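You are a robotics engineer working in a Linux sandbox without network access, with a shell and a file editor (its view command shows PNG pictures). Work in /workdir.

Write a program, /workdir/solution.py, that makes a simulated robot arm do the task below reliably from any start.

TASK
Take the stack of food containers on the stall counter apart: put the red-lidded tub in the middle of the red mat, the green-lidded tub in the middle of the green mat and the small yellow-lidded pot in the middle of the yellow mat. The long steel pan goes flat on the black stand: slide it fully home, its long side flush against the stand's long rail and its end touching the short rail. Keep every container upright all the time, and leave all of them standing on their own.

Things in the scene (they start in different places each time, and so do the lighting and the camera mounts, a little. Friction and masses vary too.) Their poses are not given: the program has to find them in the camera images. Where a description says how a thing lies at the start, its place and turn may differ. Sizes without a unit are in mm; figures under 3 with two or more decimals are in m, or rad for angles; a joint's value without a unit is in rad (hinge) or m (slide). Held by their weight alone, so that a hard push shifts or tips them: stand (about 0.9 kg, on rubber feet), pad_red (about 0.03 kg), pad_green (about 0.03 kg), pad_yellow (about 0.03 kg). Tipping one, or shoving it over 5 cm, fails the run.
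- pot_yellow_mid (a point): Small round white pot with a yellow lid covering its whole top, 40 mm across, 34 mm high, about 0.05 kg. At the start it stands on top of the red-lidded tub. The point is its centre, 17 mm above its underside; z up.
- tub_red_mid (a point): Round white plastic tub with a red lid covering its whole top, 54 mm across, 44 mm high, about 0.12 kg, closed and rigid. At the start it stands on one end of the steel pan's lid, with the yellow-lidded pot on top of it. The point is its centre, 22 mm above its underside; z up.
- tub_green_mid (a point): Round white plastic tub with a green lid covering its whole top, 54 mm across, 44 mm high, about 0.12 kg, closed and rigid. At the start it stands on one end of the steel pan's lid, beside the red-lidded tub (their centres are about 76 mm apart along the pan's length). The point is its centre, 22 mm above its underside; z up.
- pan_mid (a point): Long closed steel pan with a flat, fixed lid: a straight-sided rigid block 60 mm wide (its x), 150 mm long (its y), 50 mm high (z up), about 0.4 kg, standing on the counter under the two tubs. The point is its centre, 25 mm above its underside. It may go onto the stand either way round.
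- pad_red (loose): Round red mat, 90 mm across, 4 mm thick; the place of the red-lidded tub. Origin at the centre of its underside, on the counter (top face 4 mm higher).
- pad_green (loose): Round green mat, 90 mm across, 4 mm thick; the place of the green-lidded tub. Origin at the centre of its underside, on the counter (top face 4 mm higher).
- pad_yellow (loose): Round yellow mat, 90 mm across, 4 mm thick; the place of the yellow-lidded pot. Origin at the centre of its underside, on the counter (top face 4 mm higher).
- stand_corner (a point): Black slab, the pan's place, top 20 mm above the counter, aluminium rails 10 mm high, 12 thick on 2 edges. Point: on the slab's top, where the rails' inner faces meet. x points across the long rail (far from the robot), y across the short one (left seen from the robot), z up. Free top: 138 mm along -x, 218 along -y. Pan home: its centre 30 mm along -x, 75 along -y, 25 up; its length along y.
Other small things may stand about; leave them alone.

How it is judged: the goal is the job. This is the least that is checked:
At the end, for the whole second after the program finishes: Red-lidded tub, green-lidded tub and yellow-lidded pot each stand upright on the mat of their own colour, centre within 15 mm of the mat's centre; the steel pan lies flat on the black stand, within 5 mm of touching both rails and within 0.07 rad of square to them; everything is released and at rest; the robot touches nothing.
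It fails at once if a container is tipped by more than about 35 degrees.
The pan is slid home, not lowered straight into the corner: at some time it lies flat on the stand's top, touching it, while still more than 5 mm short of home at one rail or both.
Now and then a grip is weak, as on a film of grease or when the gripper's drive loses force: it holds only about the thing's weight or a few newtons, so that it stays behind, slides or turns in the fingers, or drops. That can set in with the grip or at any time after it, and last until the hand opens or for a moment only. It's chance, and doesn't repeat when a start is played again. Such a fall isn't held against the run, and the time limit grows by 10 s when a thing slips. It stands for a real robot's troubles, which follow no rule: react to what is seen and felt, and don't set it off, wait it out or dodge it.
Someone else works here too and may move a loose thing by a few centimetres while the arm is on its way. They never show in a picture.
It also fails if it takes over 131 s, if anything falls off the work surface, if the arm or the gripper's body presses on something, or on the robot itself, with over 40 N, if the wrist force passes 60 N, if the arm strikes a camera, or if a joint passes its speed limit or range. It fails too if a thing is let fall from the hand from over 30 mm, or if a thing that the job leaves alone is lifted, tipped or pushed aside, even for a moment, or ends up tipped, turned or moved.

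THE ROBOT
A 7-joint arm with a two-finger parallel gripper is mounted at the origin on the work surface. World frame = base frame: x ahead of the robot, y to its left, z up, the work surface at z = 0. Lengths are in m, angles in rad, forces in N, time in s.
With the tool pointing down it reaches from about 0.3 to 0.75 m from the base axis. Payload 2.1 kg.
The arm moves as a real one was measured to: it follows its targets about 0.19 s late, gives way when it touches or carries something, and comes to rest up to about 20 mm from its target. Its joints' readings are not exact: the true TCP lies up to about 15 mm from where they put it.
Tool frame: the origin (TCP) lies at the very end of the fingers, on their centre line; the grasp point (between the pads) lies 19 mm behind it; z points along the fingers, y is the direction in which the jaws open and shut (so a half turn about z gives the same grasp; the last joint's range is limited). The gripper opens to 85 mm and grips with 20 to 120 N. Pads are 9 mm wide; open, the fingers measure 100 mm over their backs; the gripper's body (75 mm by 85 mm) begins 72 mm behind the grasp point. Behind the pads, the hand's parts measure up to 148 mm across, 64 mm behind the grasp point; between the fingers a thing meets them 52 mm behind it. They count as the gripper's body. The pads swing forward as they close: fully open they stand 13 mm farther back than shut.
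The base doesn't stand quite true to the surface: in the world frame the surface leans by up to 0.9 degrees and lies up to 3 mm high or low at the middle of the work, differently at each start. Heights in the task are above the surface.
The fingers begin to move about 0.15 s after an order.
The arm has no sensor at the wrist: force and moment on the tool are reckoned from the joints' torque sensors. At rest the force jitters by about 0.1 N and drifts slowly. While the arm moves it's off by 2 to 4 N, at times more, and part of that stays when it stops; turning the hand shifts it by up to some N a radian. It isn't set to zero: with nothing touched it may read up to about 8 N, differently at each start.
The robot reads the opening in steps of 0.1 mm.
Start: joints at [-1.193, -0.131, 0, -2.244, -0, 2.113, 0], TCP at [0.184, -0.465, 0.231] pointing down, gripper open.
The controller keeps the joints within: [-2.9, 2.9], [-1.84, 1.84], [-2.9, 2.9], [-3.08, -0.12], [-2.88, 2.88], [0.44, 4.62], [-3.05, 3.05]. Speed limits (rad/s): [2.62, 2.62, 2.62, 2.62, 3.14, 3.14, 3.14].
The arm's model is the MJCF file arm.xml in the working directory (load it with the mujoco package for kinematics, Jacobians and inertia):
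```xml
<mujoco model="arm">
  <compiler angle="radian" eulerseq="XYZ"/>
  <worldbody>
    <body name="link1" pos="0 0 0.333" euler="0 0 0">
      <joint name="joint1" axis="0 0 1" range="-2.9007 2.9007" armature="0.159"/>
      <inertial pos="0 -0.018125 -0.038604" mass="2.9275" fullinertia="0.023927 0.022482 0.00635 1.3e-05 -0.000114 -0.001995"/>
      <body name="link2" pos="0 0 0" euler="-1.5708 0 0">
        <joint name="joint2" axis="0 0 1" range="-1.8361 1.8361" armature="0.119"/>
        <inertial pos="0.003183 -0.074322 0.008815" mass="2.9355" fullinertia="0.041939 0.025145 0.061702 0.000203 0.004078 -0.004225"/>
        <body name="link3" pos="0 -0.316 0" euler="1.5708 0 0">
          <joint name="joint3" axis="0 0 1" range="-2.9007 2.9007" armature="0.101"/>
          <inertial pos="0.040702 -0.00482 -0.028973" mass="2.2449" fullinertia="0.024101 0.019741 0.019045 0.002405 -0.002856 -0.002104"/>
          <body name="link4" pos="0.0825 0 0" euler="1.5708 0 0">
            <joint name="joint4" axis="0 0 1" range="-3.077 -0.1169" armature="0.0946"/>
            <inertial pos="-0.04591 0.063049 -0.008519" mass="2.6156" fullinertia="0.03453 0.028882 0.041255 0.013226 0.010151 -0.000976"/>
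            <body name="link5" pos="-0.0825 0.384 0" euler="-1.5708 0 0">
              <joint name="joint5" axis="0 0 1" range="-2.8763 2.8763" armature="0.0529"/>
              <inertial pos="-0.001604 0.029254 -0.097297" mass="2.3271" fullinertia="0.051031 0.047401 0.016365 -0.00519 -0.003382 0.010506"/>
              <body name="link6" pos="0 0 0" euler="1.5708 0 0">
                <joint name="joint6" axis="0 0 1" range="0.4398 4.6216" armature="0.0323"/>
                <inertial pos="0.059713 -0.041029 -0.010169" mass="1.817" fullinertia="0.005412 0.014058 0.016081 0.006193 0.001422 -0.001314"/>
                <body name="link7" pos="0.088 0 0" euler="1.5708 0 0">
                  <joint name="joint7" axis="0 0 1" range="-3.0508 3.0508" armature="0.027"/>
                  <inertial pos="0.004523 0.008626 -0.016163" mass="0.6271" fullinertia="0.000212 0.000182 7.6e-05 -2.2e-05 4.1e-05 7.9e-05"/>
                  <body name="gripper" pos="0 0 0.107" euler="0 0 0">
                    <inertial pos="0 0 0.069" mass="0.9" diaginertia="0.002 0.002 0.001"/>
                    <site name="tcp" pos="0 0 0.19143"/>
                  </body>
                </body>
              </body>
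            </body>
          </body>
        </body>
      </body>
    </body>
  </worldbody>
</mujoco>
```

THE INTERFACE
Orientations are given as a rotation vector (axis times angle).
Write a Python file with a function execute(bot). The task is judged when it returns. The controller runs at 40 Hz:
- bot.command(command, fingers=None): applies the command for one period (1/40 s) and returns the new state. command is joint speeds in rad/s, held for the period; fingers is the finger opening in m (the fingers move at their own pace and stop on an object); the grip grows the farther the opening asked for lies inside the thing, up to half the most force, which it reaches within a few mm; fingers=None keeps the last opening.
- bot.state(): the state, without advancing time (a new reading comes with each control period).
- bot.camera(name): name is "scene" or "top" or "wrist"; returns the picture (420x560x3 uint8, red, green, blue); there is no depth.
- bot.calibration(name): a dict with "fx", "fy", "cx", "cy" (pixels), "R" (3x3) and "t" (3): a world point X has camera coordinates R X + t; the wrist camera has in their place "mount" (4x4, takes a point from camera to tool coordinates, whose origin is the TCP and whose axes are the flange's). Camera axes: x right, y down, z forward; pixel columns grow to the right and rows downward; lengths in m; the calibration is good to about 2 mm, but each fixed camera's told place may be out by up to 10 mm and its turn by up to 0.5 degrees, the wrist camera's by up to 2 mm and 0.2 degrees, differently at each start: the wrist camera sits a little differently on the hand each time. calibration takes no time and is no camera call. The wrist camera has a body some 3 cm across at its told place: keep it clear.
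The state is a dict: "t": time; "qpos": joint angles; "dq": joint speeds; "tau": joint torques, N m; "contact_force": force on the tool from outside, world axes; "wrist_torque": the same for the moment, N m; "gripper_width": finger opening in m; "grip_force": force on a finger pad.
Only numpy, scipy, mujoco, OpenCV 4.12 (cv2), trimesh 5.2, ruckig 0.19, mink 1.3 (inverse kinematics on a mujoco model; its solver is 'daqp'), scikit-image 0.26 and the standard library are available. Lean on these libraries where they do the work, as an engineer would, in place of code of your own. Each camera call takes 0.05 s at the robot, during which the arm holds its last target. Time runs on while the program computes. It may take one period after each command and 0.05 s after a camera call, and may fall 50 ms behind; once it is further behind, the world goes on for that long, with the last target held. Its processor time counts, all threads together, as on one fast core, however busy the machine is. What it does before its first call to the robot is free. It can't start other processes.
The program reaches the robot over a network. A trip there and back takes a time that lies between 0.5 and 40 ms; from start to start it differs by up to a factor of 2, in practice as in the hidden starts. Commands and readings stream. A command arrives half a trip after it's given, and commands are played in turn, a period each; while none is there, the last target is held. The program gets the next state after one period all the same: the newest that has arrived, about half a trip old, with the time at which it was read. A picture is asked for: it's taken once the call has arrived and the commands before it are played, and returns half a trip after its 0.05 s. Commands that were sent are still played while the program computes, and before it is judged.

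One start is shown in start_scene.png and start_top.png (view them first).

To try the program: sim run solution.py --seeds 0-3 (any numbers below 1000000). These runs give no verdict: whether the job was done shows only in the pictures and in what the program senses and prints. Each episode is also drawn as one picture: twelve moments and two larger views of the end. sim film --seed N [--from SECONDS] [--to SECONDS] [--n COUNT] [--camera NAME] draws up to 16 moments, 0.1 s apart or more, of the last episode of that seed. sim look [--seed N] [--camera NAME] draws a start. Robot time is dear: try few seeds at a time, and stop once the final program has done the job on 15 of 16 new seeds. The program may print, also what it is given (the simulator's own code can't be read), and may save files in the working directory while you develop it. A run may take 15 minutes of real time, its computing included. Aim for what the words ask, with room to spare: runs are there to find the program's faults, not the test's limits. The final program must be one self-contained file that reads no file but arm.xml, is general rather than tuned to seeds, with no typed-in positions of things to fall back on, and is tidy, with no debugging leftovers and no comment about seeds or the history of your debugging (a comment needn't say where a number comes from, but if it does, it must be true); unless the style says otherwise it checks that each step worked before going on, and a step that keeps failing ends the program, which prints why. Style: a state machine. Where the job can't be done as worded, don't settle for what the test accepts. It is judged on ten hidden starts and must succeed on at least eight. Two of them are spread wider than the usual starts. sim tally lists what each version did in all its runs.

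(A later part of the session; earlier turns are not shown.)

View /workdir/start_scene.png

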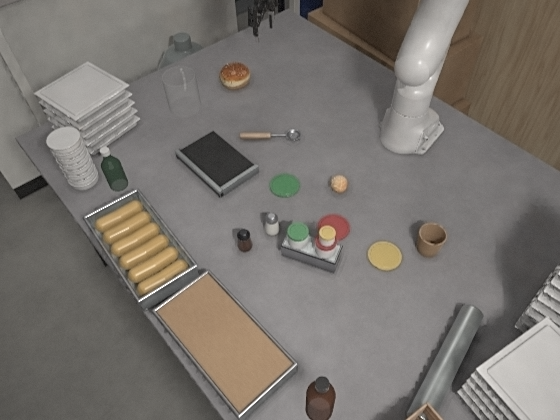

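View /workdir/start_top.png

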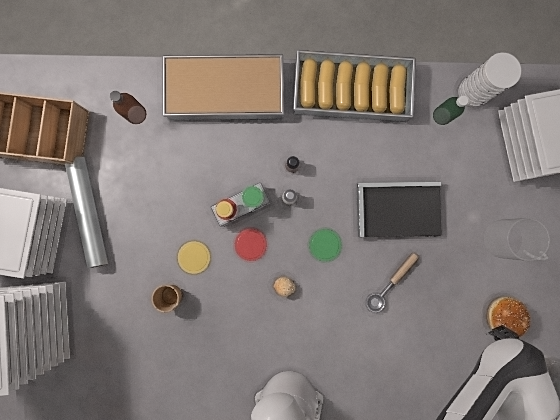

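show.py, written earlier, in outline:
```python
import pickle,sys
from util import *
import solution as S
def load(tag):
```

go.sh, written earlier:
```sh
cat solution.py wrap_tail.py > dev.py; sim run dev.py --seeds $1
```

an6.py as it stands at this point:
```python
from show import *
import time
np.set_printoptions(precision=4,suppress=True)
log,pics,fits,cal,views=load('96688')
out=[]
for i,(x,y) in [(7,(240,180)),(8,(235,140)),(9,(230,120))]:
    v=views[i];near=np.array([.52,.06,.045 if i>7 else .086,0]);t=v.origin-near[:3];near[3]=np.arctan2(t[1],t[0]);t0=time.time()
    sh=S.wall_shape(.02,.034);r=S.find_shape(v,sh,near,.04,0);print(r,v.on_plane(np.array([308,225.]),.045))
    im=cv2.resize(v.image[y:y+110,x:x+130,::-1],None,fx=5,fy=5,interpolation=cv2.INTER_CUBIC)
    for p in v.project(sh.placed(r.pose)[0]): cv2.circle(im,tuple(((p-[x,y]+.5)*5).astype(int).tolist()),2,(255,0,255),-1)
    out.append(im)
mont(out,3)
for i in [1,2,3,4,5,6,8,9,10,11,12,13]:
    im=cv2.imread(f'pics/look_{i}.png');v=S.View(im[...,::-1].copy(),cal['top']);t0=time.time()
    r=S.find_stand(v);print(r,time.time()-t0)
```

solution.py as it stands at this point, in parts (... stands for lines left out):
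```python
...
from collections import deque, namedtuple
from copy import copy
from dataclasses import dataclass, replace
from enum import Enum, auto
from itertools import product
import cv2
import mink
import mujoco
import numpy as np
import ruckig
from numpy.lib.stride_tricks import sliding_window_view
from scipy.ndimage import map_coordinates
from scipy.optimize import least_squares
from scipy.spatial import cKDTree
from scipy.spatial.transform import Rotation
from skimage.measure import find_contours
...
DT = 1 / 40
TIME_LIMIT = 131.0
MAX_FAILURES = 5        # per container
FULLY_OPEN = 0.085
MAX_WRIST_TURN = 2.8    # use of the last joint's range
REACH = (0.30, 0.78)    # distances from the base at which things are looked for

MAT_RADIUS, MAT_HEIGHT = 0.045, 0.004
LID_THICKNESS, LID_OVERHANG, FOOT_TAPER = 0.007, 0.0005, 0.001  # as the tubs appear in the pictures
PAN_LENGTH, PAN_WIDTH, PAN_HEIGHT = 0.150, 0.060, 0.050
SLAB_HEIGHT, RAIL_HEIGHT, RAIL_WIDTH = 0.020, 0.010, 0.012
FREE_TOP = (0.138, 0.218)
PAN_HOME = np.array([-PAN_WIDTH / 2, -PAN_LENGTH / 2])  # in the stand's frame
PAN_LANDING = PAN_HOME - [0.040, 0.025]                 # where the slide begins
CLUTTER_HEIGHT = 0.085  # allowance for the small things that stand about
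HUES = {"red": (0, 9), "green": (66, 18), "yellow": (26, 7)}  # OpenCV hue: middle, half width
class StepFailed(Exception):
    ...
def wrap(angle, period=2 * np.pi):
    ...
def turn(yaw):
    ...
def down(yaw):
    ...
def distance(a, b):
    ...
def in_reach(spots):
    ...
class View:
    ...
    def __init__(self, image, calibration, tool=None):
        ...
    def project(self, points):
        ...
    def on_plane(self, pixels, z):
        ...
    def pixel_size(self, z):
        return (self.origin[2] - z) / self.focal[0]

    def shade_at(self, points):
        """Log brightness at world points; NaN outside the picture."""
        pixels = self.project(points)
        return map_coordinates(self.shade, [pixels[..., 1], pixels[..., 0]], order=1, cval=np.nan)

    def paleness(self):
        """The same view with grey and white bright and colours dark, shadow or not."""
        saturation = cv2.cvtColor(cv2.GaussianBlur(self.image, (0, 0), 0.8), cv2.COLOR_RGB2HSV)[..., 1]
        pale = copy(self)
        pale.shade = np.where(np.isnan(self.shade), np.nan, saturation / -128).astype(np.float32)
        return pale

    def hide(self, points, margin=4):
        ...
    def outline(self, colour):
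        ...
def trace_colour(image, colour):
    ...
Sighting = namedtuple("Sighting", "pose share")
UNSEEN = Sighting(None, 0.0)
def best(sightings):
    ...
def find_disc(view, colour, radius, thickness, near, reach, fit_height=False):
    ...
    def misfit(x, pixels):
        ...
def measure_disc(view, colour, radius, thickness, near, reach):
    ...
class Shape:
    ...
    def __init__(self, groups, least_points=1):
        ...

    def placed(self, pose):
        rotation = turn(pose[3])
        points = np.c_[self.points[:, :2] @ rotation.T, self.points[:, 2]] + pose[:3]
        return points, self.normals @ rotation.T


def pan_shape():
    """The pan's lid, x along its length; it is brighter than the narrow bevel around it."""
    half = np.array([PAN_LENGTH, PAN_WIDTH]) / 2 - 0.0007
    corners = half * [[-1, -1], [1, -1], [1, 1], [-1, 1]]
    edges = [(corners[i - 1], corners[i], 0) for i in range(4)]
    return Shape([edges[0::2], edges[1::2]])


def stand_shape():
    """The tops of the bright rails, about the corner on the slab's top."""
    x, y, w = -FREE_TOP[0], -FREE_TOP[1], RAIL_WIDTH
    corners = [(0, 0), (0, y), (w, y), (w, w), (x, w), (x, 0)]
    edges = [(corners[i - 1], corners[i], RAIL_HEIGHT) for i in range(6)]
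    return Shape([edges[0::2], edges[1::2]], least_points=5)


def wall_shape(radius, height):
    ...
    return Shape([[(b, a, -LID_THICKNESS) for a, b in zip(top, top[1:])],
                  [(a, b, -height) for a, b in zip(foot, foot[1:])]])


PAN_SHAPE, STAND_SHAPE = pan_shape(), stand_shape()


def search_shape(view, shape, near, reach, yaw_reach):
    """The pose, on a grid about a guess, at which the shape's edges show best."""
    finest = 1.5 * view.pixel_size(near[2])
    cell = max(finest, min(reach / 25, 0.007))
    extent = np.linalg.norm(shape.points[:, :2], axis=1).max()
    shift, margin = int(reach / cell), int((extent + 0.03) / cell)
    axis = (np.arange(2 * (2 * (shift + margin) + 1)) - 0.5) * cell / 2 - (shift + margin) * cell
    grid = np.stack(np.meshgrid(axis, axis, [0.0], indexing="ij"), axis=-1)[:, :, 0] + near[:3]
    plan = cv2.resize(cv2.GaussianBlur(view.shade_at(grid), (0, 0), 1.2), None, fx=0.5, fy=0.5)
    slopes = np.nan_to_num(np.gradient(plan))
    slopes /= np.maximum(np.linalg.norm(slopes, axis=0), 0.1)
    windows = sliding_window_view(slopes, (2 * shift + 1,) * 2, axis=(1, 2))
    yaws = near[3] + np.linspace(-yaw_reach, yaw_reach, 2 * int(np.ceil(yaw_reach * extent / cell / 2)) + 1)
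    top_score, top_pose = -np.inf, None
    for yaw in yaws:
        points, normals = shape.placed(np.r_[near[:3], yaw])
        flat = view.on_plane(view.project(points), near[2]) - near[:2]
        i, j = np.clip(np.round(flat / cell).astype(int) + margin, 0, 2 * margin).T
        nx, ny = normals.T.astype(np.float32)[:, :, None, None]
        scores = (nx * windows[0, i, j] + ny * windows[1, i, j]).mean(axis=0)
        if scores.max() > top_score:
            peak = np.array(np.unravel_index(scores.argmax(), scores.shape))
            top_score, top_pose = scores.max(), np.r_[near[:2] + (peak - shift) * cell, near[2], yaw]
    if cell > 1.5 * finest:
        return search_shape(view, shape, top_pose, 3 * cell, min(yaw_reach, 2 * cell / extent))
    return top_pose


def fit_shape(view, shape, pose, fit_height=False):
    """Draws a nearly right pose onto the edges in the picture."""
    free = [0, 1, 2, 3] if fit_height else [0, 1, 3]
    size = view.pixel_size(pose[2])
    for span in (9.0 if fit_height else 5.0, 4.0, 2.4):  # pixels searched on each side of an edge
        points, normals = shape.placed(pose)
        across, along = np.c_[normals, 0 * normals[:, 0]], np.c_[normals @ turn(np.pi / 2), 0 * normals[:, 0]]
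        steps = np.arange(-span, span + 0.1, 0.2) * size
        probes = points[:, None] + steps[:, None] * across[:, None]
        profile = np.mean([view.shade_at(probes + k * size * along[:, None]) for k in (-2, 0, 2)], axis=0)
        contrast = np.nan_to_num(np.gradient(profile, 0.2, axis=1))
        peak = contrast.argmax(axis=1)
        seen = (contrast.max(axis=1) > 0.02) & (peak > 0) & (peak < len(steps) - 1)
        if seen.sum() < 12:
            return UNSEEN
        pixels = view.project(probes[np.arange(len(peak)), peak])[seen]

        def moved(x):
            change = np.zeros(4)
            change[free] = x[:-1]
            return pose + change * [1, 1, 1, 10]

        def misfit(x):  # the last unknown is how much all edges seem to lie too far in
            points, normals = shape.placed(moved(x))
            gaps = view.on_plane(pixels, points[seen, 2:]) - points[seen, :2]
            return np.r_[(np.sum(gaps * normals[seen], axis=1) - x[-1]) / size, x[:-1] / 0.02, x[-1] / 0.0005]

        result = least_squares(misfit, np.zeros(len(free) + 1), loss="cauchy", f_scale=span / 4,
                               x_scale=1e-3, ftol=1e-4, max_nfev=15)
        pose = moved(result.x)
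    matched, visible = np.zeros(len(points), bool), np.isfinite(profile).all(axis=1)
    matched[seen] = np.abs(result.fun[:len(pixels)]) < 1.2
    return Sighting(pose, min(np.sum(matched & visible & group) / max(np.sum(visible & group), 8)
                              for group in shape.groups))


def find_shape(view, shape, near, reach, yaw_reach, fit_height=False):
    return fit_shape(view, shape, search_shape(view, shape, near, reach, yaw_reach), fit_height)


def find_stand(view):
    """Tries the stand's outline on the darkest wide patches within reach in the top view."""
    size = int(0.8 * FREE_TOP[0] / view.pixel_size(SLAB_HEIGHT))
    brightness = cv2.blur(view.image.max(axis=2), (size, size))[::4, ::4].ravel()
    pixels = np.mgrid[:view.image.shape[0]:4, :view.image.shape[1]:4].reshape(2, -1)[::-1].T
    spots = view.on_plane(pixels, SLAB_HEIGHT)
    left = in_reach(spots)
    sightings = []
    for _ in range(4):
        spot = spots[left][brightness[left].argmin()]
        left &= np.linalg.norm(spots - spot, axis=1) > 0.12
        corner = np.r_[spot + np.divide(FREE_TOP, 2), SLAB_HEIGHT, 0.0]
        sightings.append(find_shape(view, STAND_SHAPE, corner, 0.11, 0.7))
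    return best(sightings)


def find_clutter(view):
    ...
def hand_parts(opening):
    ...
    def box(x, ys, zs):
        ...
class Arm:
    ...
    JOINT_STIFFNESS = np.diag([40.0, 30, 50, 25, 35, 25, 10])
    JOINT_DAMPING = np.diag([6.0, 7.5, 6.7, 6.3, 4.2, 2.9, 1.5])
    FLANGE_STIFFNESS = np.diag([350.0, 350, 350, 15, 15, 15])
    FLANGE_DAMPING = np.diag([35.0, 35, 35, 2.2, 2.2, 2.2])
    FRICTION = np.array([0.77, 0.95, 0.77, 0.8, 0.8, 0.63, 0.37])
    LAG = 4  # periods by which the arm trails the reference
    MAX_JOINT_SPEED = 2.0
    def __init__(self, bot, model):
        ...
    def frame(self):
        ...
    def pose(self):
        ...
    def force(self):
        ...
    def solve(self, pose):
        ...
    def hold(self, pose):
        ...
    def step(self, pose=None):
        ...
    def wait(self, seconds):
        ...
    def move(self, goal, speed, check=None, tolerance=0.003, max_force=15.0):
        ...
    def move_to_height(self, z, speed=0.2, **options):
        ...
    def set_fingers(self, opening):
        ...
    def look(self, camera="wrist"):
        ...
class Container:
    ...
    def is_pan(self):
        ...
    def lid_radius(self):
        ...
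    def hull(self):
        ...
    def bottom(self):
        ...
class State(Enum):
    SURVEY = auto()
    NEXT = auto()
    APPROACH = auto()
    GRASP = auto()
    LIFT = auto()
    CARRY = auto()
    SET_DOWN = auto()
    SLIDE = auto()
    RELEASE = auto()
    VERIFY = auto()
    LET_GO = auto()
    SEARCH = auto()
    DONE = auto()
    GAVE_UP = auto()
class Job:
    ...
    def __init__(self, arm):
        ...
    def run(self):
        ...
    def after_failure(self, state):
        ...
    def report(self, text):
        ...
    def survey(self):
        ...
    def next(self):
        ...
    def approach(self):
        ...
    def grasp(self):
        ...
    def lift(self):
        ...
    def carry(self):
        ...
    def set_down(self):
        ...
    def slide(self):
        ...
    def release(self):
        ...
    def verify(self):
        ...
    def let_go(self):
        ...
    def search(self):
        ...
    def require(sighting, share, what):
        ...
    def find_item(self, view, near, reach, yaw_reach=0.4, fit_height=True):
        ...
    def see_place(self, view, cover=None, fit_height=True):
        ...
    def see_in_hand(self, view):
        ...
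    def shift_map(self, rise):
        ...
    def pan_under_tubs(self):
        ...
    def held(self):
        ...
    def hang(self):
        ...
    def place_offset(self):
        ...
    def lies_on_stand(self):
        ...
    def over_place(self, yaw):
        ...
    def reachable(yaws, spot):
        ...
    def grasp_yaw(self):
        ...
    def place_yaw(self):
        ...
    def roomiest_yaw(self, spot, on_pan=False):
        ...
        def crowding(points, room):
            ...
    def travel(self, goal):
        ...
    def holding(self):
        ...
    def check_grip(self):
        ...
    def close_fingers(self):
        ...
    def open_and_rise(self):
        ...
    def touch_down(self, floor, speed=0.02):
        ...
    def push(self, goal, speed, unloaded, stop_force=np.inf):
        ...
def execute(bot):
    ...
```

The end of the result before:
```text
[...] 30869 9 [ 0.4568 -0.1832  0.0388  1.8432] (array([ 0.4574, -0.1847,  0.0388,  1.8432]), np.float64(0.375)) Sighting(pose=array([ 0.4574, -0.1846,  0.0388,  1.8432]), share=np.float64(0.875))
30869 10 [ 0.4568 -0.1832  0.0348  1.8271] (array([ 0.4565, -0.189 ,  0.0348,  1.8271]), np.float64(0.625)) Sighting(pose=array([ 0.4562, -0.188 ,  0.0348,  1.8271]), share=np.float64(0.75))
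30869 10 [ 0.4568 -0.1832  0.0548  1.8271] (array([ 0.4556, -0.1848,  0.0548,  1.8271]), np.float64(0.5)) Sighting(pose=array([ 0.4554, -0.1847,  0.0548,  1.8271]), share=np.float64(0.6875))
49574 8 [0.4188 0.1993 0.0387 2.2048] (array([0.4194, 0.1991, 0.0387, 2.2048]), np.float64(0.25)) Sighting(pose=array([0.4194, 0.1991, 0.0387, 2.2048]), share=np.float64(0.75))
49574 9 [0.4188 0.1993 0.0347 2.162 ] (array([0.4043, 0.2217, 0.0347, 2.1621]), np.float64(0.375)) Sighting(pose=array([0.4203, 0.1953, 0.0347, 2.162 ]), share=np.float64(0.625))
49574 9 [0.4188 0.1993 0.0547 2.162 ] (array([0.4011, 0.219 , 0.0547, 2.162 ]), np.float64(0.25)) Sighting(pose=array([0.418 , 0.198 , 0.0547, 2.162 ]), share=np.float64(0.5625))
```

```bash
cd /workdir; sed -i 's/0.007, 0.0005, 0.001 /0.007, 0.0005, 0.0005 /' solution.py; sh go.sh 3,4
```

```text
seed 3: ran (76.27 s, 1.57 s of it while the program computed)
  peaks (forces smoothed over 0.04 s; joint_speed as a share of its limit): {'wrist_N': 12.45, 'joint_speed': 0.52}; upsets: ['pad_red was moved 25 mm at 0.9 s']
  printed:
       6.5 s  yellow pot: in hand [-1.   1.5 22.8  0. ] slip [ 0.1  0.1 -0.2  0. ]
       9.5 s  yellow pot: place [418.8 198.5   5.2   0. ] 0.79
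      10.7 s  yellow pot: place [417.7 199.7   4.3   0. ] 0.71
      12.4 s  yellow pot: touch -1.1
      14.2 s  yellow pot: place [418.5 200.    4.7   0. ] 1.00
      14.2 s  yellow pot: off its place by [ 1.1 -1.1] mm and 0.000 rad
      21.4 s  red tub: in hand [-2.2  1.5 33.8  0. ] slip [-0.   0.2 -0.1  0. ]
      24.4 s  red tub: place [ 3.527e+02 -2.199e+02  1.000e-01  0.000e+00] 0.75
      25.2 s  red tub: place [ 3.527e+02 -2.202e+02  3.000e-01  0.000e+00] 0.67
      26.5 s  red tub: place [ 353.6 -218.6    0.9    0. ] 0.62
      28.2 s  red tub: touch 0.8
      30.0 s  red tub: place [ 353.4 -219.1    0.6    0. ] 0.83
      30.0 s  red tub: off its place by [ 0.2 -2.2] mm and 0.000 rad
      36.6 s  green tub: in hand [-2.1  1.4 32.2  0. ] slip [-0.   0.1 -0.   0. ]
      39.1 s  green tub: place [459.  -42.    3.7   0. ] 0.62
      40.2 s  green tub: place [459.  -40.9   3.7   0. ] 0.62
      42.0 s  green tub: touch 0.1
      43.7 s  green tub: place [459.8 -41.5   3.5   0. ] 0.83
      43.7 s  green tub: off its place by [ 0.4 -1.5] mm and 0.000 rad
      51.1 s  pan: in hand [ 3.2  3.4 15.3  0. ] slip [-0.1  0.1 -0.3  0. ]
      54.4 s  pan: place [665.3 227.9  22.5 111.1] 0.90
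      55.6 s  pan: place [664.8 229.5  22.3 113.2] 0.86
      57.8 s  pan: touch -8.8
      58.9 s  pan: place [664.4 231.   22.3 115.7] 0.97
      61.1 s  pan: pushed [-13.62351141 -10.94086884] drag 2.0
      62.8 s  pan: pushed [-14.17901741   5.48188931] drag 2.0
      65.5 s  pan: place [663.1 227.3  22.3 108.2] 0.90
      65.5 s  pan: off its place by [-2.6 -2.7] mm and 0.004 rad
      68.1 s  yellow pot: place [418.  199.9   4.4   0. ] 1.00
      68.1 s  yellow pot: off its place by [ 1.  -1.1] mm and 0.000 rad
      71.8 s  red tub: place [ 354.  -217.8    1.     0. ] 0.83
      71.8 s  red tub: off its place by [ 0.3 -2.1] mm and 0.000 rad
      74.8 s  green tub: place [459.5 -39.4   4.2   0. ] 0.83
      74.8 s  green tub: off its place by [ 0.  -1.5] mm and 0.000 rad
      74.8 s  green tub: all containers are in their places
    log 49574
seed 4: ran (83.98 s, 2.88 s of it while the program computed)
  peaks (forces smoothed over 0.04 s; joint_speed as a share of its limit): {'wrist_N': 12.58, 'joint_speed': 0.53}
  printed:
       7.2 s  yellow pot: in hand [-0.9  1.5 23.2  0. ] slip [ 0.8  0.3 -1.1  0. ]
       9.3 s  yellow pot: place [409.9 218.2  10.2   0. ] 0.67
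      10.1 s  yellow pot: place [409.8 218.1   9.7   0. ] 0.75
      11.3 s  yellow pot: place [408.9 219.3   8.7   0. ] 0.71
      13.0 s  yellow pot: touch 0.5
      14.7 s  yellow pot: place [409.6 219.4   9.3   0. ] 1.00
      14.7 s  yellow pot: off its place by [ 2.1 -1.2] mm and 0.000 rad
      21.3 s  red tub: in hand [-1.8  1.5 33.7  0. ] slip [ 0.1  0.1 -0.   0. ]
      24.3 s  red tub: place [423.3 -71.2   9.9   0. ] 0.62
      25.0 s  red tub: place [422.6 -71.3   8.8   0. ] 0.67
      26.2 s  red tub: place [422.7 -69.8   8.2   0. ] 0.62
      27.9 s  red tub: touch 0.6
      29.7 s  red tub: place [423.4 -70.6   8.4   0. ] 0.83
      29.7 s  red tub: off its place by [ 0.5 -0.9] mm and 0.000 rad
      36.4 s  green tub: in hand [-0.5  1.6 30.6  0. ] slip [-0.1  0.3  0.1  0. ]
      38.7 s  green tub: place [530.5   4.5   9.6   0. ] 0.62
      39.4 s  green tub: place [530.2   4.3   8.7   0. ] 0.67
      40.6 s  green tub: place [530.1   5.5   8.4   0. ] 0.62
      42.3 s  green tub: touch -0.4
      44.1 s  green tub: place [530.7   5.    8.7   0. ] 0.83
      44.1 s  green tub: off its place by [ 0.4 -1. ] mm and 0.000 rad
      46.2 s  pan: APPROACH failed: cannot see it
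      50.3 s  pan: APPROACH failed: cannot see it
      53.6 s  pan: APPROACH failed: cannot see it
      56.8 s  pan: APPROACH failed: cannot see it
      64.7 s  pan: in hand [-1.4  0.8 30.2  0. ] slip [0.2 0.1 0.2 0. ]
      68.4 s  pan: place [ 624.8 -154.6   26.2  141.3] 0.60
      69.3 s  pan: place [ 625.4 -155.2   23.2  129.6] 1.00
      70.7 s  pan: place [ 625.5 -153.8   24.9  139.7] 0.90
      73.0 s  pan: touch 18.0
      74.2 s  pan: SLIDE failed: cannot see it in the fingers
      81.0 s  pan: GRASP failed: cannot see it between the fingers
      82.6 s  pan: giving up
    log 62790
seed 3 drawn, picture: /workdir/pics/film_10_3.png
seed 4 drawn, picture: /workdir/pics/film_10_4.png
2 run
```

```bash
cd /workdir; python show.py 49574 i 44.5 66; cp m.png m2.png; python show.py 62790 i 45 83
```

View /workdir/m2.png

View /workdir/m.png

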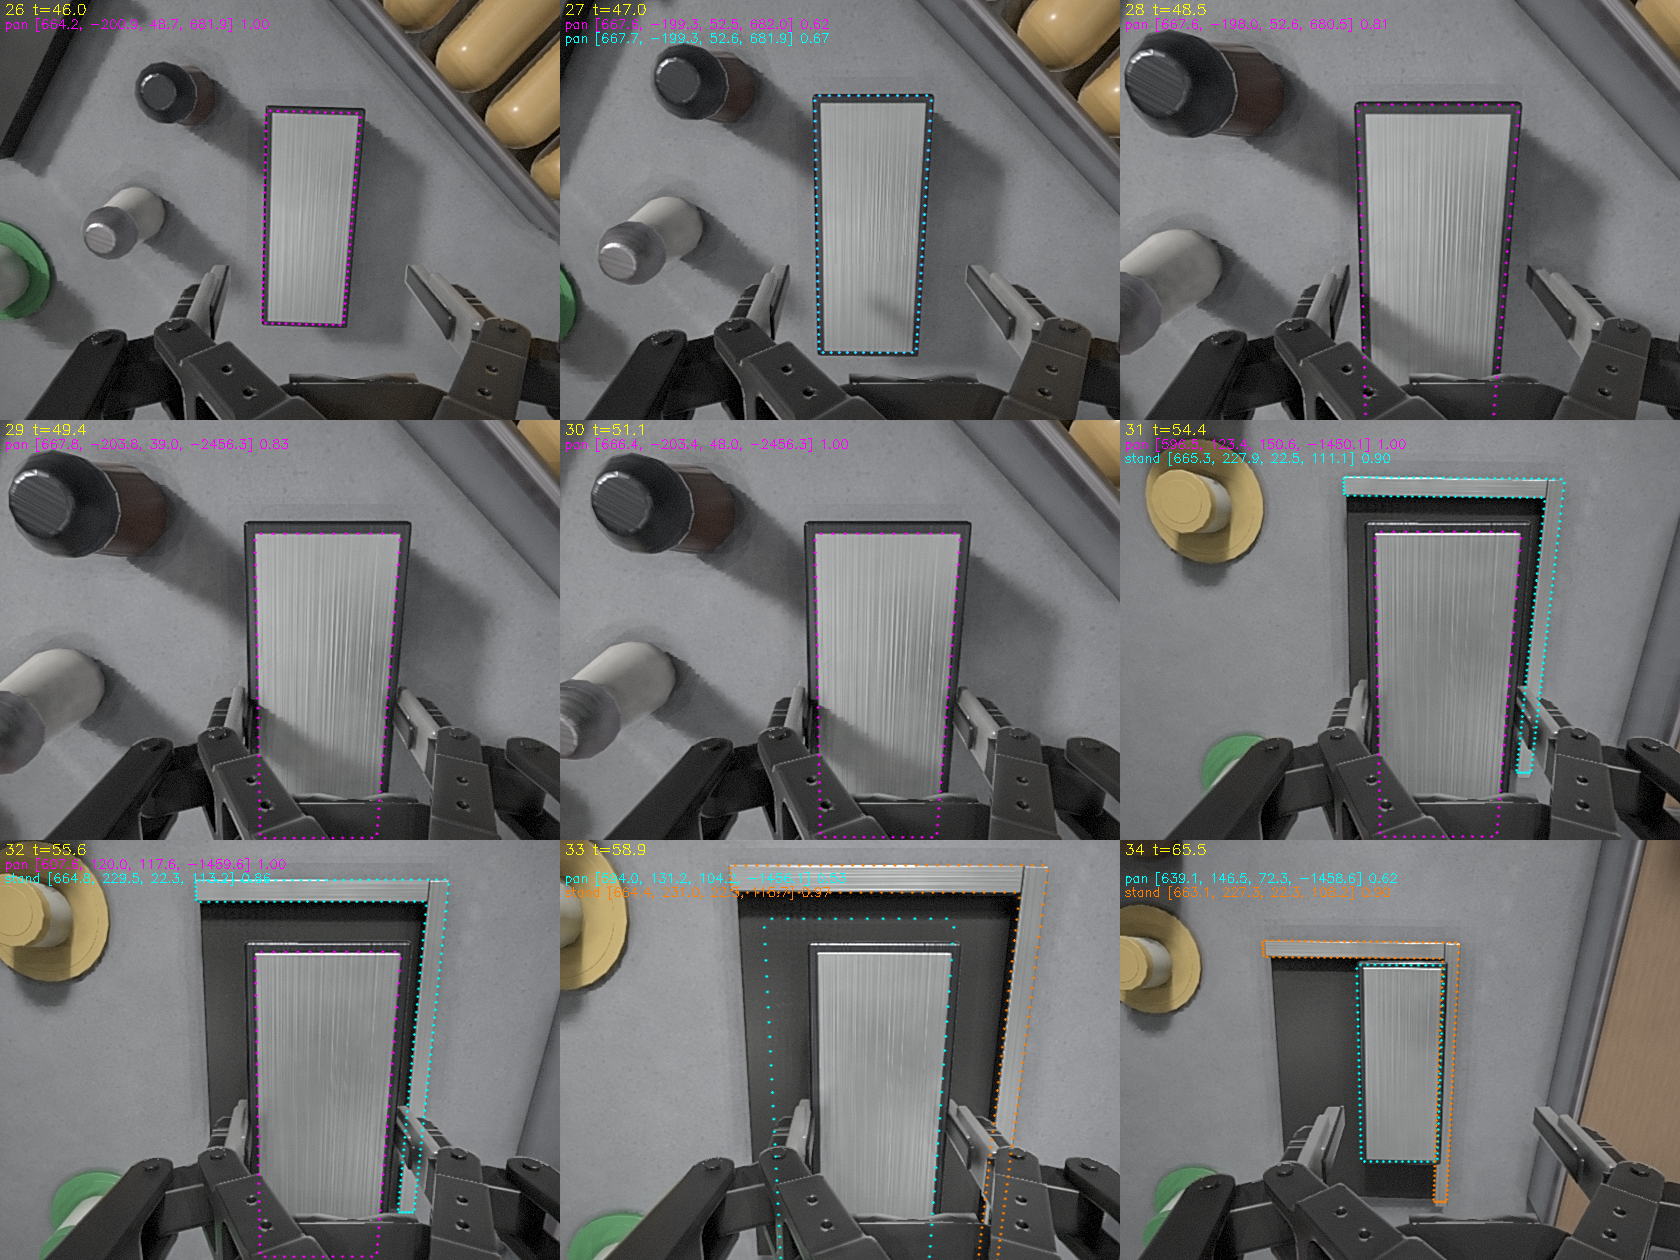

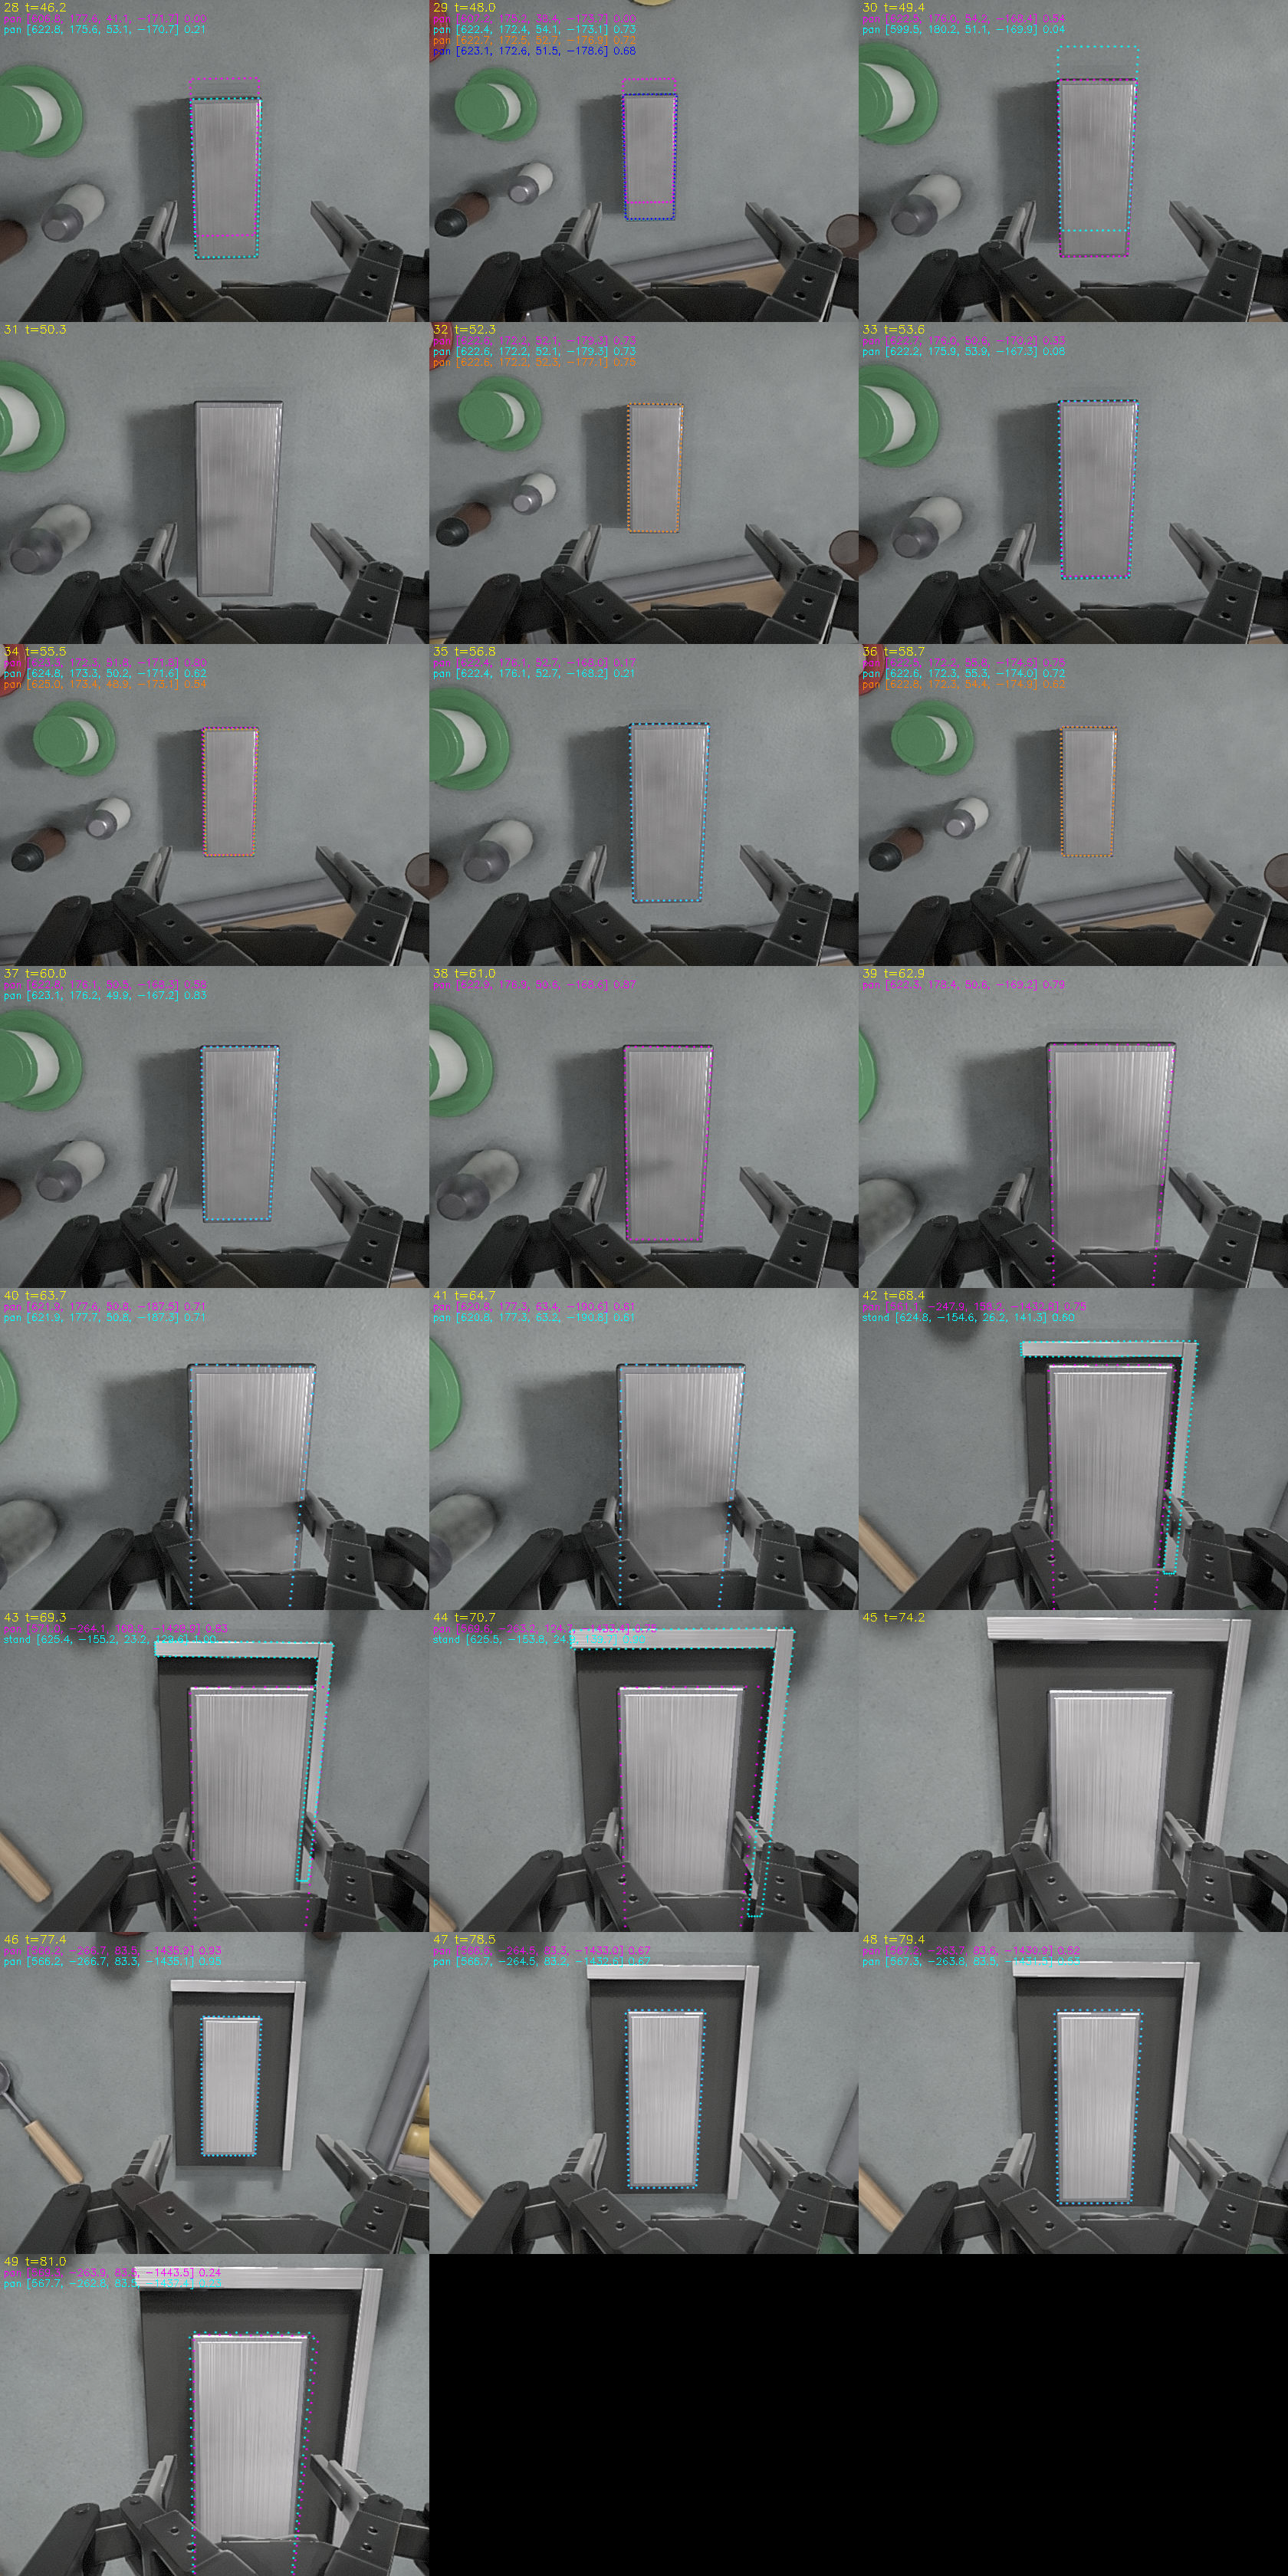

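```bash
cd /workdir; cat > an10.py <<'E'
from show import *
np.set_printoptions(precision=4,suppress=True)
P=[];s=np.arange(-.010,.005,.0001)
for tag,i,pose in [('s1',45,[.6091,-.2212,.0508,1.4694]),('49574',27,[.6677,-.1993,.0526,.6819]),('62790',38,[.6229,.1769,.0506,-.1686]),('62790',48,[.5673,-.2637,.074,-1.431])]:
    log,pics,fits,cal,views=load(tag);v=views[i];pose=np.array(pose);Y=[]
    print([ (f[2][0],f[4][0]) for f in fits if f[2][0] is not None and isinstance(f[2][0],str) and f[2][0]=='green' and f[2][1]<.03 and f[4][0] is not None][1:4])
    for ax,sg in((0,1),(0,-1),(1,1),(1,-1)):
        h=[.075,.03];u=np.linspace(-.8,.8,30)*h[1-ax];L=np.zeros((30,len(s),2));L[...,ax]=sg*(h[ax]+s);L[...,1-ax]=u[:,None]
        W=np.dstack([L@S.turn(pose[3]).T+pose[:2],np.full(L.shape[:2],pose[2])]);Y.append(np.nan_to_num(np.nanmean(v.shade_at(W),0),nan=4.5))
    P.append((tag,np.array(Y).T))
plot(s*1e3,P,W=1100)
E
python an10.py 2>/dev/null
```

View /workdir/m.png

```text
[('green', array([ 0.6044, -0.2568,  0.0959,  0.    ])), ('green', array([ 0.6047, -0.2555,  0.0954,  0.    ])), ('green', array([ 0.6056, -0.2536,  0.0954,  0.    ]))]
[('green', array([ 0.6371, -0.225 ,  0.0971,  0.    ])), ('green', array([ 0.6374, -0.2242,  0.0973,  0.    ])), ('green', array([ 0.6382, -0.2232,  0.0973,  0.    ]))]
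[('green', array([0.5879, 0.1815, 0.097 , 0.    ])), ('green', array([0.5872, 0.1821, 0.0972, 0.    ])), ('green', array([0.5872, 0.1832, 0.0972, 0.    ]))]
[('green', array([0.5879, 0.1815, 0.097 , 0.    ])), ('green', array([0.5872, 0.1821, 0.0972, 0.    ])), ('green', array([0.5872, 0.1832, 0.0972, 0.    ]))]
```

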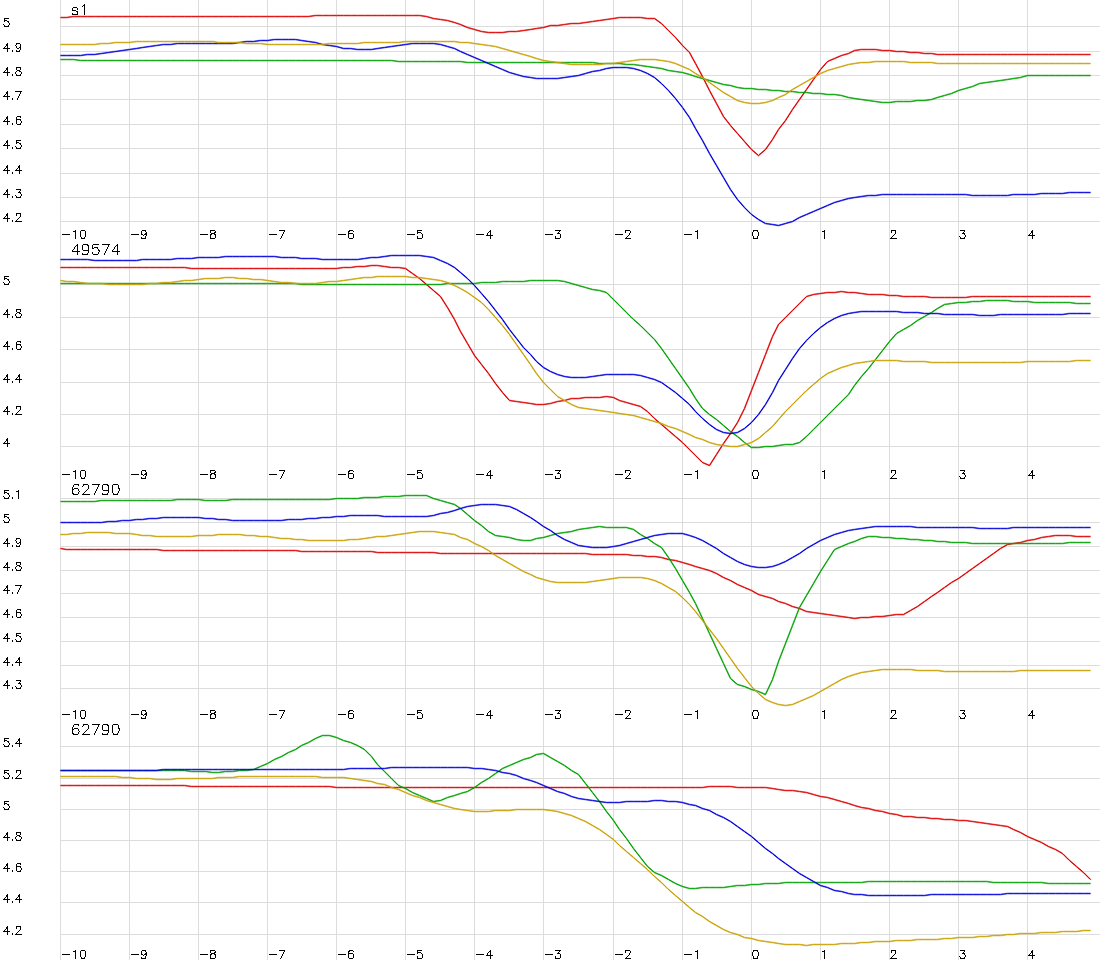

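```bash
cd /workdir; python - <<'E'
s=open('solution.py').read()
def rep(a,b):
    global s
    assert s.count(a)==1,a
    s=s.replace(a,b)
def block(a,b,new):
    global s
    i=s.index(a);j=s.index(b,i);s=s[:i]+new+s[j:]
block("def pan_shape","def stand_shape",'''def pan_shape():
    """The pan from above, x along its length: a raised lid, a rim and a dark bevel around both."""
    edges = []
    for inset, height in ((0.0038, 0.0), (0.0006, -0.0025)):
        corners = (np.array([PAN_LENGTH, PAN_WIDTH]) / 2 - inset) * [[-1, -1], [1, -1], [1, 1], [-1, 1]]
        edges += [(corners[i - 1], corners[i], height) for i in range(4)]
    return Shape([edges[0::2], edges[1::2]])


''')
rep("    def paleness(self):",'''    def plan(self, centre, cell, half):
        """Log brightness of the level plane through a point, 2 * half + 1 cells along x and y."""
        size = 2 * half + 1
        corners = np.float32([[0, 0], [2 * size, 0], [0, 2 * size], [2 * size, 2 * size]])
        ground = np.c_[((corners[:, ::-1] - 0.5) / 2 - half) * cell, np.zeros(4)] + centre[:3]
        warp = cv2.getPerspectiveTransform(corners, self.project(ground).astype(np.float32))
        fine = cv2.warpPerspective(self.shade, warp, (2 * size, 2 * size), borderValue=np.nan,
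                                   flags=cv2.INTER_LINEAR | cv2.WARP_INVERSE_MAP)
        return cv2.resize(cv2.GaussianBlur(fine, (5, 5), 0.9), (size, size))

    def paleness(self):''')
block("def search_shape","def find_stand",'''def search_shape(view, shape, near, reach, yaw_reach):
    """The score and pose at which the shape's edges show best, on ever finer grids about a guess."""
    finest = 1.3 * view.pixel_size(near[2])
    cell = max(finest, min(reach / 25, 0.007))
    extent = np.linalg.norm(shape.points[:, :2], axis=1).max()
    shift, margin = int(reach / cell), int((extent + 0.02) / cell)
    slopes = np.array(np.gradient(view.plan(near, cell, shift + margin)))
    slopes[np.isnan(slopes)] = 0
    slopes /= np.hypot(*slopes) + 0.05
    windows = sliding_window_view(slopes, (2 * shift + 1,) * 2, axis=(1, 2))
    weights = sum(group / group.sum() for group in shape.groups)
    yaw_steps = int(np.ceil(yaw_reach * extent / cell / 1.5))
    top_score, top_pose = -np.inf, None
    for yaw in near[3] + np.linspace(-yaw_reach, yaw_reach, 2 * yaw_steps + 1):
        points, normals = shape.placed(np.r_[near[:3], yaw])
        flat = view.on_plane(view.project(points), near[2]) - near[:2]
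        i, j = np.clip(np.round(flat / cell).astype(int) + margin, 0, 2 * margin).T
        scores = np.einsum("pa,apxy->xy", (normals * weights[:, None]).astype(np.float32), windows[:, i, j])
        if scores.max() > top_score:
            peak = np.array(np.unravel_index(scores.argmax(), scores.shape))
            top_score, top_pose = scores.max(), np.r_[near[:2] + (peak - shift) * cell, near[2], yaw]
    if cell > finest:
        return search_shape(view, shape, top_pose, 3 * cell, min(yaw_reach, 2 * cell / extent))
    return top_score, top_pose


def fit_shape(view, shape, pose, fit_height):
    """Draws a nearly right pose onto the edges in the picture."""
    free = np.diag([1.0, 1.0, 1.0, 10.0])[[0, 1, 2, 3] if fit_height else [0, 1, 3]]
    size = view.pixel_size(pose[2])
    steps = np.linspace(-2.6, 2.6, 27)  # pixels across an edge
    for _ in range(2):
        points, normals = shape.placed(pose)
        across, along = (np.c_[v, np.zeros(len(v))][:, None] * size for v in (normals, normals @ turn(np.pi / 2)))
        probes = points[:, None] + steps[:, None] * across
        profile = np.mean([view.shade_at(probes + k * along) for k in (-3, -1, 1, 3)], axis=0)
        slope = np.nan_to_num(np.gradient(profile, steps, axis=1))
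        peak = slope.argmax(axis=1)
        visible = np.isfinite(profile).all(axis=1)
        seen = visible & (slope.max(axis=1) > 0.012) & (peak > 0) & (peak < len(steps) - 1)
        if seen.sum() < 12:
            return UNSEEN
        pixels = view.project(probes[np.arange(len(peak)), peak])[seen]

        def misfit(x):
            points, normals = shape.placed(pose + x @ free)
            gaps = view.on_plane(pixels, points[seen, 2:]) - points[seen, :2]
            return np.r_[np.sum(gaps * normals[seen], axis=1) / size, x / 0.003]

        result = least_squares(misfit, np.zeros(len(free)), loss="soft_l1", f_scale=0.7,
                               x_scale=1e-3, ftol=1e-4, max_nfev=15)
        pose = pose + result.x @ free
    seen[seen] = np.abs(result.fun[:len(pixels)]) < 1.5
    return Sighting(pose, min(np.sum(seen & group) / max(np.sum(visible & group), 8) for group in shape.groups))


def find_shape(view, shape, near, reach, yaw_reach, height_reach=0.0):
    """Finds a shape within reach of a pose; its size gives its height."""
    _, pose = search_shape(view, shape, near, reach, yaw_reach)
    if height_reach:
        pixel = view.project(pose[:3])
        heights = pose[2] + np.arange(-height_reach, height_reach + 0.001, 0.003)
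        trials = [search_shape(view, shape, np.r_[view.on_plane(pixel, z), z, pose[3]], 0.006, 0.012)
                  for z in heights]
        _, pose = max(trials, key=lambda trial: trial[0])
    return fit_shape(view, shape, pose, height_reach > 0)


''')
open('solution.py','w').write(s)
E
cat > an11.py <<'E'
from show import *
import time
np.set_printoptions(precision=1,suppress=True)
rng=np.random.default_rng(0)
for tag,idx in [('s1',[(44,'t'),(45,'t'),(46,'t'),(47,'h'),(48,'h'),(49,'H'),(50,'H'),(52,'H'),(54,'H'),(55,'s'),(57,'s'),(58,'s')]),('49574',[(26,'t'),(27,'t'),(28,'t'),(29,'h'),(31,'H'),(32,'H'),(33,'H'),(34,'s')]),('62790',[(28,'t'),(29,'t'),(30,'t'),(31,'t'),(33,'t'),(38,'t'),(39,'t'),(40,'h'),(42,'H'),(43,'H'),(44,'H'),(45,'H'),(46,'s'),(47,'s'),(48,'s'),(49,'s')])]:
    log,pics,fits,cal,views=load(tag)
    T0={'s1':([.6091,-.2212,.052,1.4694],[.59,.324,.075,-1.438],[.602,.4,.02,.134]),'49574':([.6677,-.1993,.053,.6819],[.64,.148,.073,-1.458],[.665,.228,.02,.11]),'62790':([.6229,.1769,.053,-.1686],[.567,-.264,.075,-1.431],[.625,-.154,.02,.135])}[tag]
    for i,k in idx:
        v=views[i];T=fk(pics[i][2]['qpos']);y=np.arctan2(T[1,0],T[0,0]);hand=np.r_[T[:3,3],y]
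        near=hand+[0,0,.03,0] if k in'hH' else np.array(T0[k=='s'])
        o=[];t0=time.time()
        for rep in range(2):
            n=near+rng.uniform(-1,1,4)*([.003,.003,.005,.02] if k in 'hH' or (k=='s' and rep==0) else [.03,.03,.006,.2])
            r=S.find_shape(v,S.PAN_SHAPE,n,*((.008,.04) if k in'hH' or (k=='s' and rep==0) else (.06,.4)),.012)
            p=r.pose if k not in 'hH' or r.pose is None else np.r_[(r.pose-hand)[:2]@S.turn(y),(r.pose-hand)[2:]]
            o.append('%s %.2f'%(p*1e3 if p is not None else None,r.share))
        dt=(time.time()-t0)/2
        if k in 'Hs':
            v.hide(S.Container('p','',.06,.05,.03,r.pose if r.pose is not None else near).hull());t0=time.time();r=S.find_shape(v,S.STAND_SHAPE,np.array(T0[2])+rng.uniform(-1,1,4)*[.03,.03,.003,.1],.06,.3,.015);o.append('ST %s %.2f %.2fs'%(r.pose*1e3,r.share,time.time()-t0))
        print(tag,i,k,*o,'%.2fs'%dt)
for i in [1,2,3,4,5,6,8,9,10,11,12,13]:
    im=cv2.imread(f'pics/look_{i}.png');v=S.View(im[...,::-1].copy(),cal['top'])
    r=S.find_stand(v);print(r.pose*1e3,r.share)
E
OMP_NUM_THREADS=1 python an11.py
```

```text
s1 44 t [ 609.2 -221.9   54.3 1469.3] 0.82 [ 609.2 -221.9   54.4 1469.4] 0.82 0.05s
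s1 45 t [ 609.1 -221.3   53.4 1468.7] 0.74 [ 609.  -221.4   53.9 1468.8] 0.81 0.06s
s1 46 t [ 609.9 -219.6   53.4 1472.9] 0.91 [ 609.9 -219.7   53.5 1473. ] 0.91 0.09s
s1 47 h [-2.3  0.4 30.5  2.6] 0.91 [-2.3  0.4 30.5  2.9] 0.98 0.09s
s1 48 h [-2.3  0.5 30.5  2.6] 0.95 [-2.3  0.5 30.5  2.6] 0.95 0.09s
s1 49 H [-2.1  0.6 31.1  3.7] 0.94 [-2.1  0.6 31.1  3.9] 0.95 ST [605.7 401.5  14.2 133.8] 0.93 0.16s 0.09s
s1 50 H [-2.1  0.5 31.1  3.3] 0.86 [-2.1  0.5 31.1  3.6] 0.95 ST [601.3 400.1  22.7 135.6] 1.00 0.15s 0.09s
s1 52 H [-2.3  0.4 31.3  2.2] 0.91 [-2.3  0.3 31.3  1.9] 0.95 ST [601.3 418.8  15.2 138.6] 0.00 0.21s 0.10s
s1 54 H [-1.9  0.2 28.2 -0.2] 0.86 [-1.9  0.2 28.2 -0.4] 0.86 ST [603.3 407.3  14.3 140.3] 0.00 0.27s 0.10s
s1 55 s [  590.1   323.1    77.9 -1438.3] 0.76 [  590.    323.2    78.5 -1435.9] 0.74 ST [610.5 401.7  24.3 133.7] 1.00 0.15s 0.05s
s1 57 s [  590.    324.1    77.  -1435.8] 0.71 [  590.    324.1    77.5 -1435.6] 0.77 ST [606.6 403.1  15.8 135.3] 0.75 0.19s 0.06s
s1 58 s [  589.4   325.9    74.6 -1434.1] 0.91 [  589.4   325.9    74.6 -1434.4] 0.99 ST [605.8 404.   17.3 135.6] 0.75 0.29s 0.11s
49574 26 t [ 620.7 -161.2   71.   683.8] 0.33 [ 666.3 -200.5   53.4  682.3] 0.84 0.05s
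49574 27 t [ 667.4 -199.5   54.4  682.1] 0.77 [ 665.2 -201.4   51.5  684.8] 0.52 0.07s
49574 28 t [ 667.5 -197.9   55.4  682.4] 0.91 [ 667.5 -197.9   55.5  682.4] 0.93 0.11s
49574 29 h [-0.3  1.3 32.  -2.4] 0.97 [-0.3  1.3 32.  -2.6] 0.95 0.10s
49574 31 H [-0.8  1.3 32.3 -0.3] 0.98 [-0.8  1.3 32.3 -0.3] 0.98 ST [665.5 227.7  22.1 108.6] 0.89 0.15s 0.10s
49574 32 H [-0.8  1.3 32.4 -0.2] 0.98 [-0.8  1.3 32.3 -0. ] 0.98 ST [665.3 229.6  21.3 111. ] 0.92 0.17s 0.09s
49574 33 H [-0.8  1.3 20.9 -0.2] 0.99 [-0.8  1.3 20.9 -0.2] 0.99 ST [664.4 230.9  22.6 115. ] 1.00 0.24s 0.09s
49574 34 s [  640.8   145.4    72.  -1458.1] 0.59 [  640.7   145.4    72.2 -1460.2] 0.64 ST [663.7 227.4  18.1 108.6] 0.90 0.12s 0.04s
62790 28 t [ 623.6  175.8   53.9 -167.8] 0.89 [ 623.6  175.8   53.8 -167.9] 0.86 0.04s
62790 29 t [ 624.1  173.3   53.5 -173.2] 0.57 [ 624.1  173.3   53.3 -173.7] 0.55 0.03s
62790 30 t [ 623.1  176.2   53.6 -167.4] 0.84 [ 623.1  176.2   53.4 -167.5] 0.82 0.05s
62790 31 t [ 623.   176.8   54.3 -166.7] 0.97 [ 623.1  176.8   54.2 -166.9] 0.95 0.06s
62790 33 t [ 623.   176.3   53.3 -167.1] 0.80 [ 623.1  176.2   53.6 -166.8] 0.89 0.05s
62790 38 t [ 622.9  176.8   54.2 -166.8] 0.97 [ 622.9  176.9   54.2 -166.8] 0.93 0.06s
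62790 39 t [ 622.3  178.3   54.4 -167.2] 0.91 [ 622.4  178.3   54.4 -166.9] 0.82 0.10s
62790 40 h [-1.   2.  33.4  3.7] 0.86 [-1.   2.  33.4  3.6] 0.86 0.09s
62790 42 H [-1.5  2.  32.2  6.4] 0.86 [-1.5  2.  32.2  6. ] 0.86 ST [ 625.2 -155.1   24.3  133.9] 1.00 0.16s 0.10s
62790 43 H [-1.5  2.  32.   4.7] 0.95 [-1.5  2.  32.   4.9] 0.95 ST [ 625.2 -155.1   23.9  133.3] 1.00 0.16s 0.10s
62790 44 H [-1.5  1.9 32.2  6.7] 0.92 [-1.6  1.9 32.2  6.5] 0.92 ST [ 625.6 -153.8   24.4  137.6] 0.98 0.22s 0.10s
62790 45 H [-0.1  2.  31.8  4.6] 0.92 [-0.1  2.  31.8  3.8] 0.92 ST [ 627.9 -151.7   19.7  138.5] 0.90 0.29s 0.09s
62790 46 s [  567.2  -267.4    84.2 -1447.7] 0.59 [  566.5  -267.6    83.2 -1441.6] 0.45 ST [ 623.9 -158.    27.5  132.7] 0.98 0.11s 0.04s
62790 47 s [  567.9  -265.6    82.4 -1438.8] 0.61 [  568.2  -265.4    83.6 -1433.7] 0.70 ST [ 624.9 -155.    23.7  138. ] 0.92 0.15s 0.05s
62790 48 s [  568.8  -264.9    83.  -1436.7] 0.66 [  568.7  -265.     82.6 -1437.9] 0.64 ST [ 625.6 -154.4   23.7  139.3] 0.92 0.17s 0.06s
62790 49 s [  568.9  -263.7    74.8 -1428.2] 0.90 [  568.9  -263.7    74.9 -1428.5] 0.89 ST [ 627.5 -152.4   20.6  135.9] 0.91 0.24s 0.08s
[ 644.8 -137.8   20.  -276.8] 1.0
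[618.5 421.4  20.   94.3] 0.9365079365079365
[703.6 258.   20.  -70.2] 0.9894736842105263
[698.8 222.6  20.   75.1] 0.9523809523809523
[ 616.3 -141.2   20.   136.5] 1.0
[ 682.2 -156.9   20.   210.1] 1.0
[ 597.9 -172.2   20.   193.9] 0.9894736842105263
[708.6 160.5  20.  -82.4] 0.968421052631579
[ 609.7 -176.8   20.  -205.9] 0.9894736842105263
[659.6 202.6  20.  115.1] 0.9523809523809523
[632.3 251.8  20.  128.3] 0.9578947368421052
[ 587.5 -241.3   20.  -139.7] 0.9789473684210527
```

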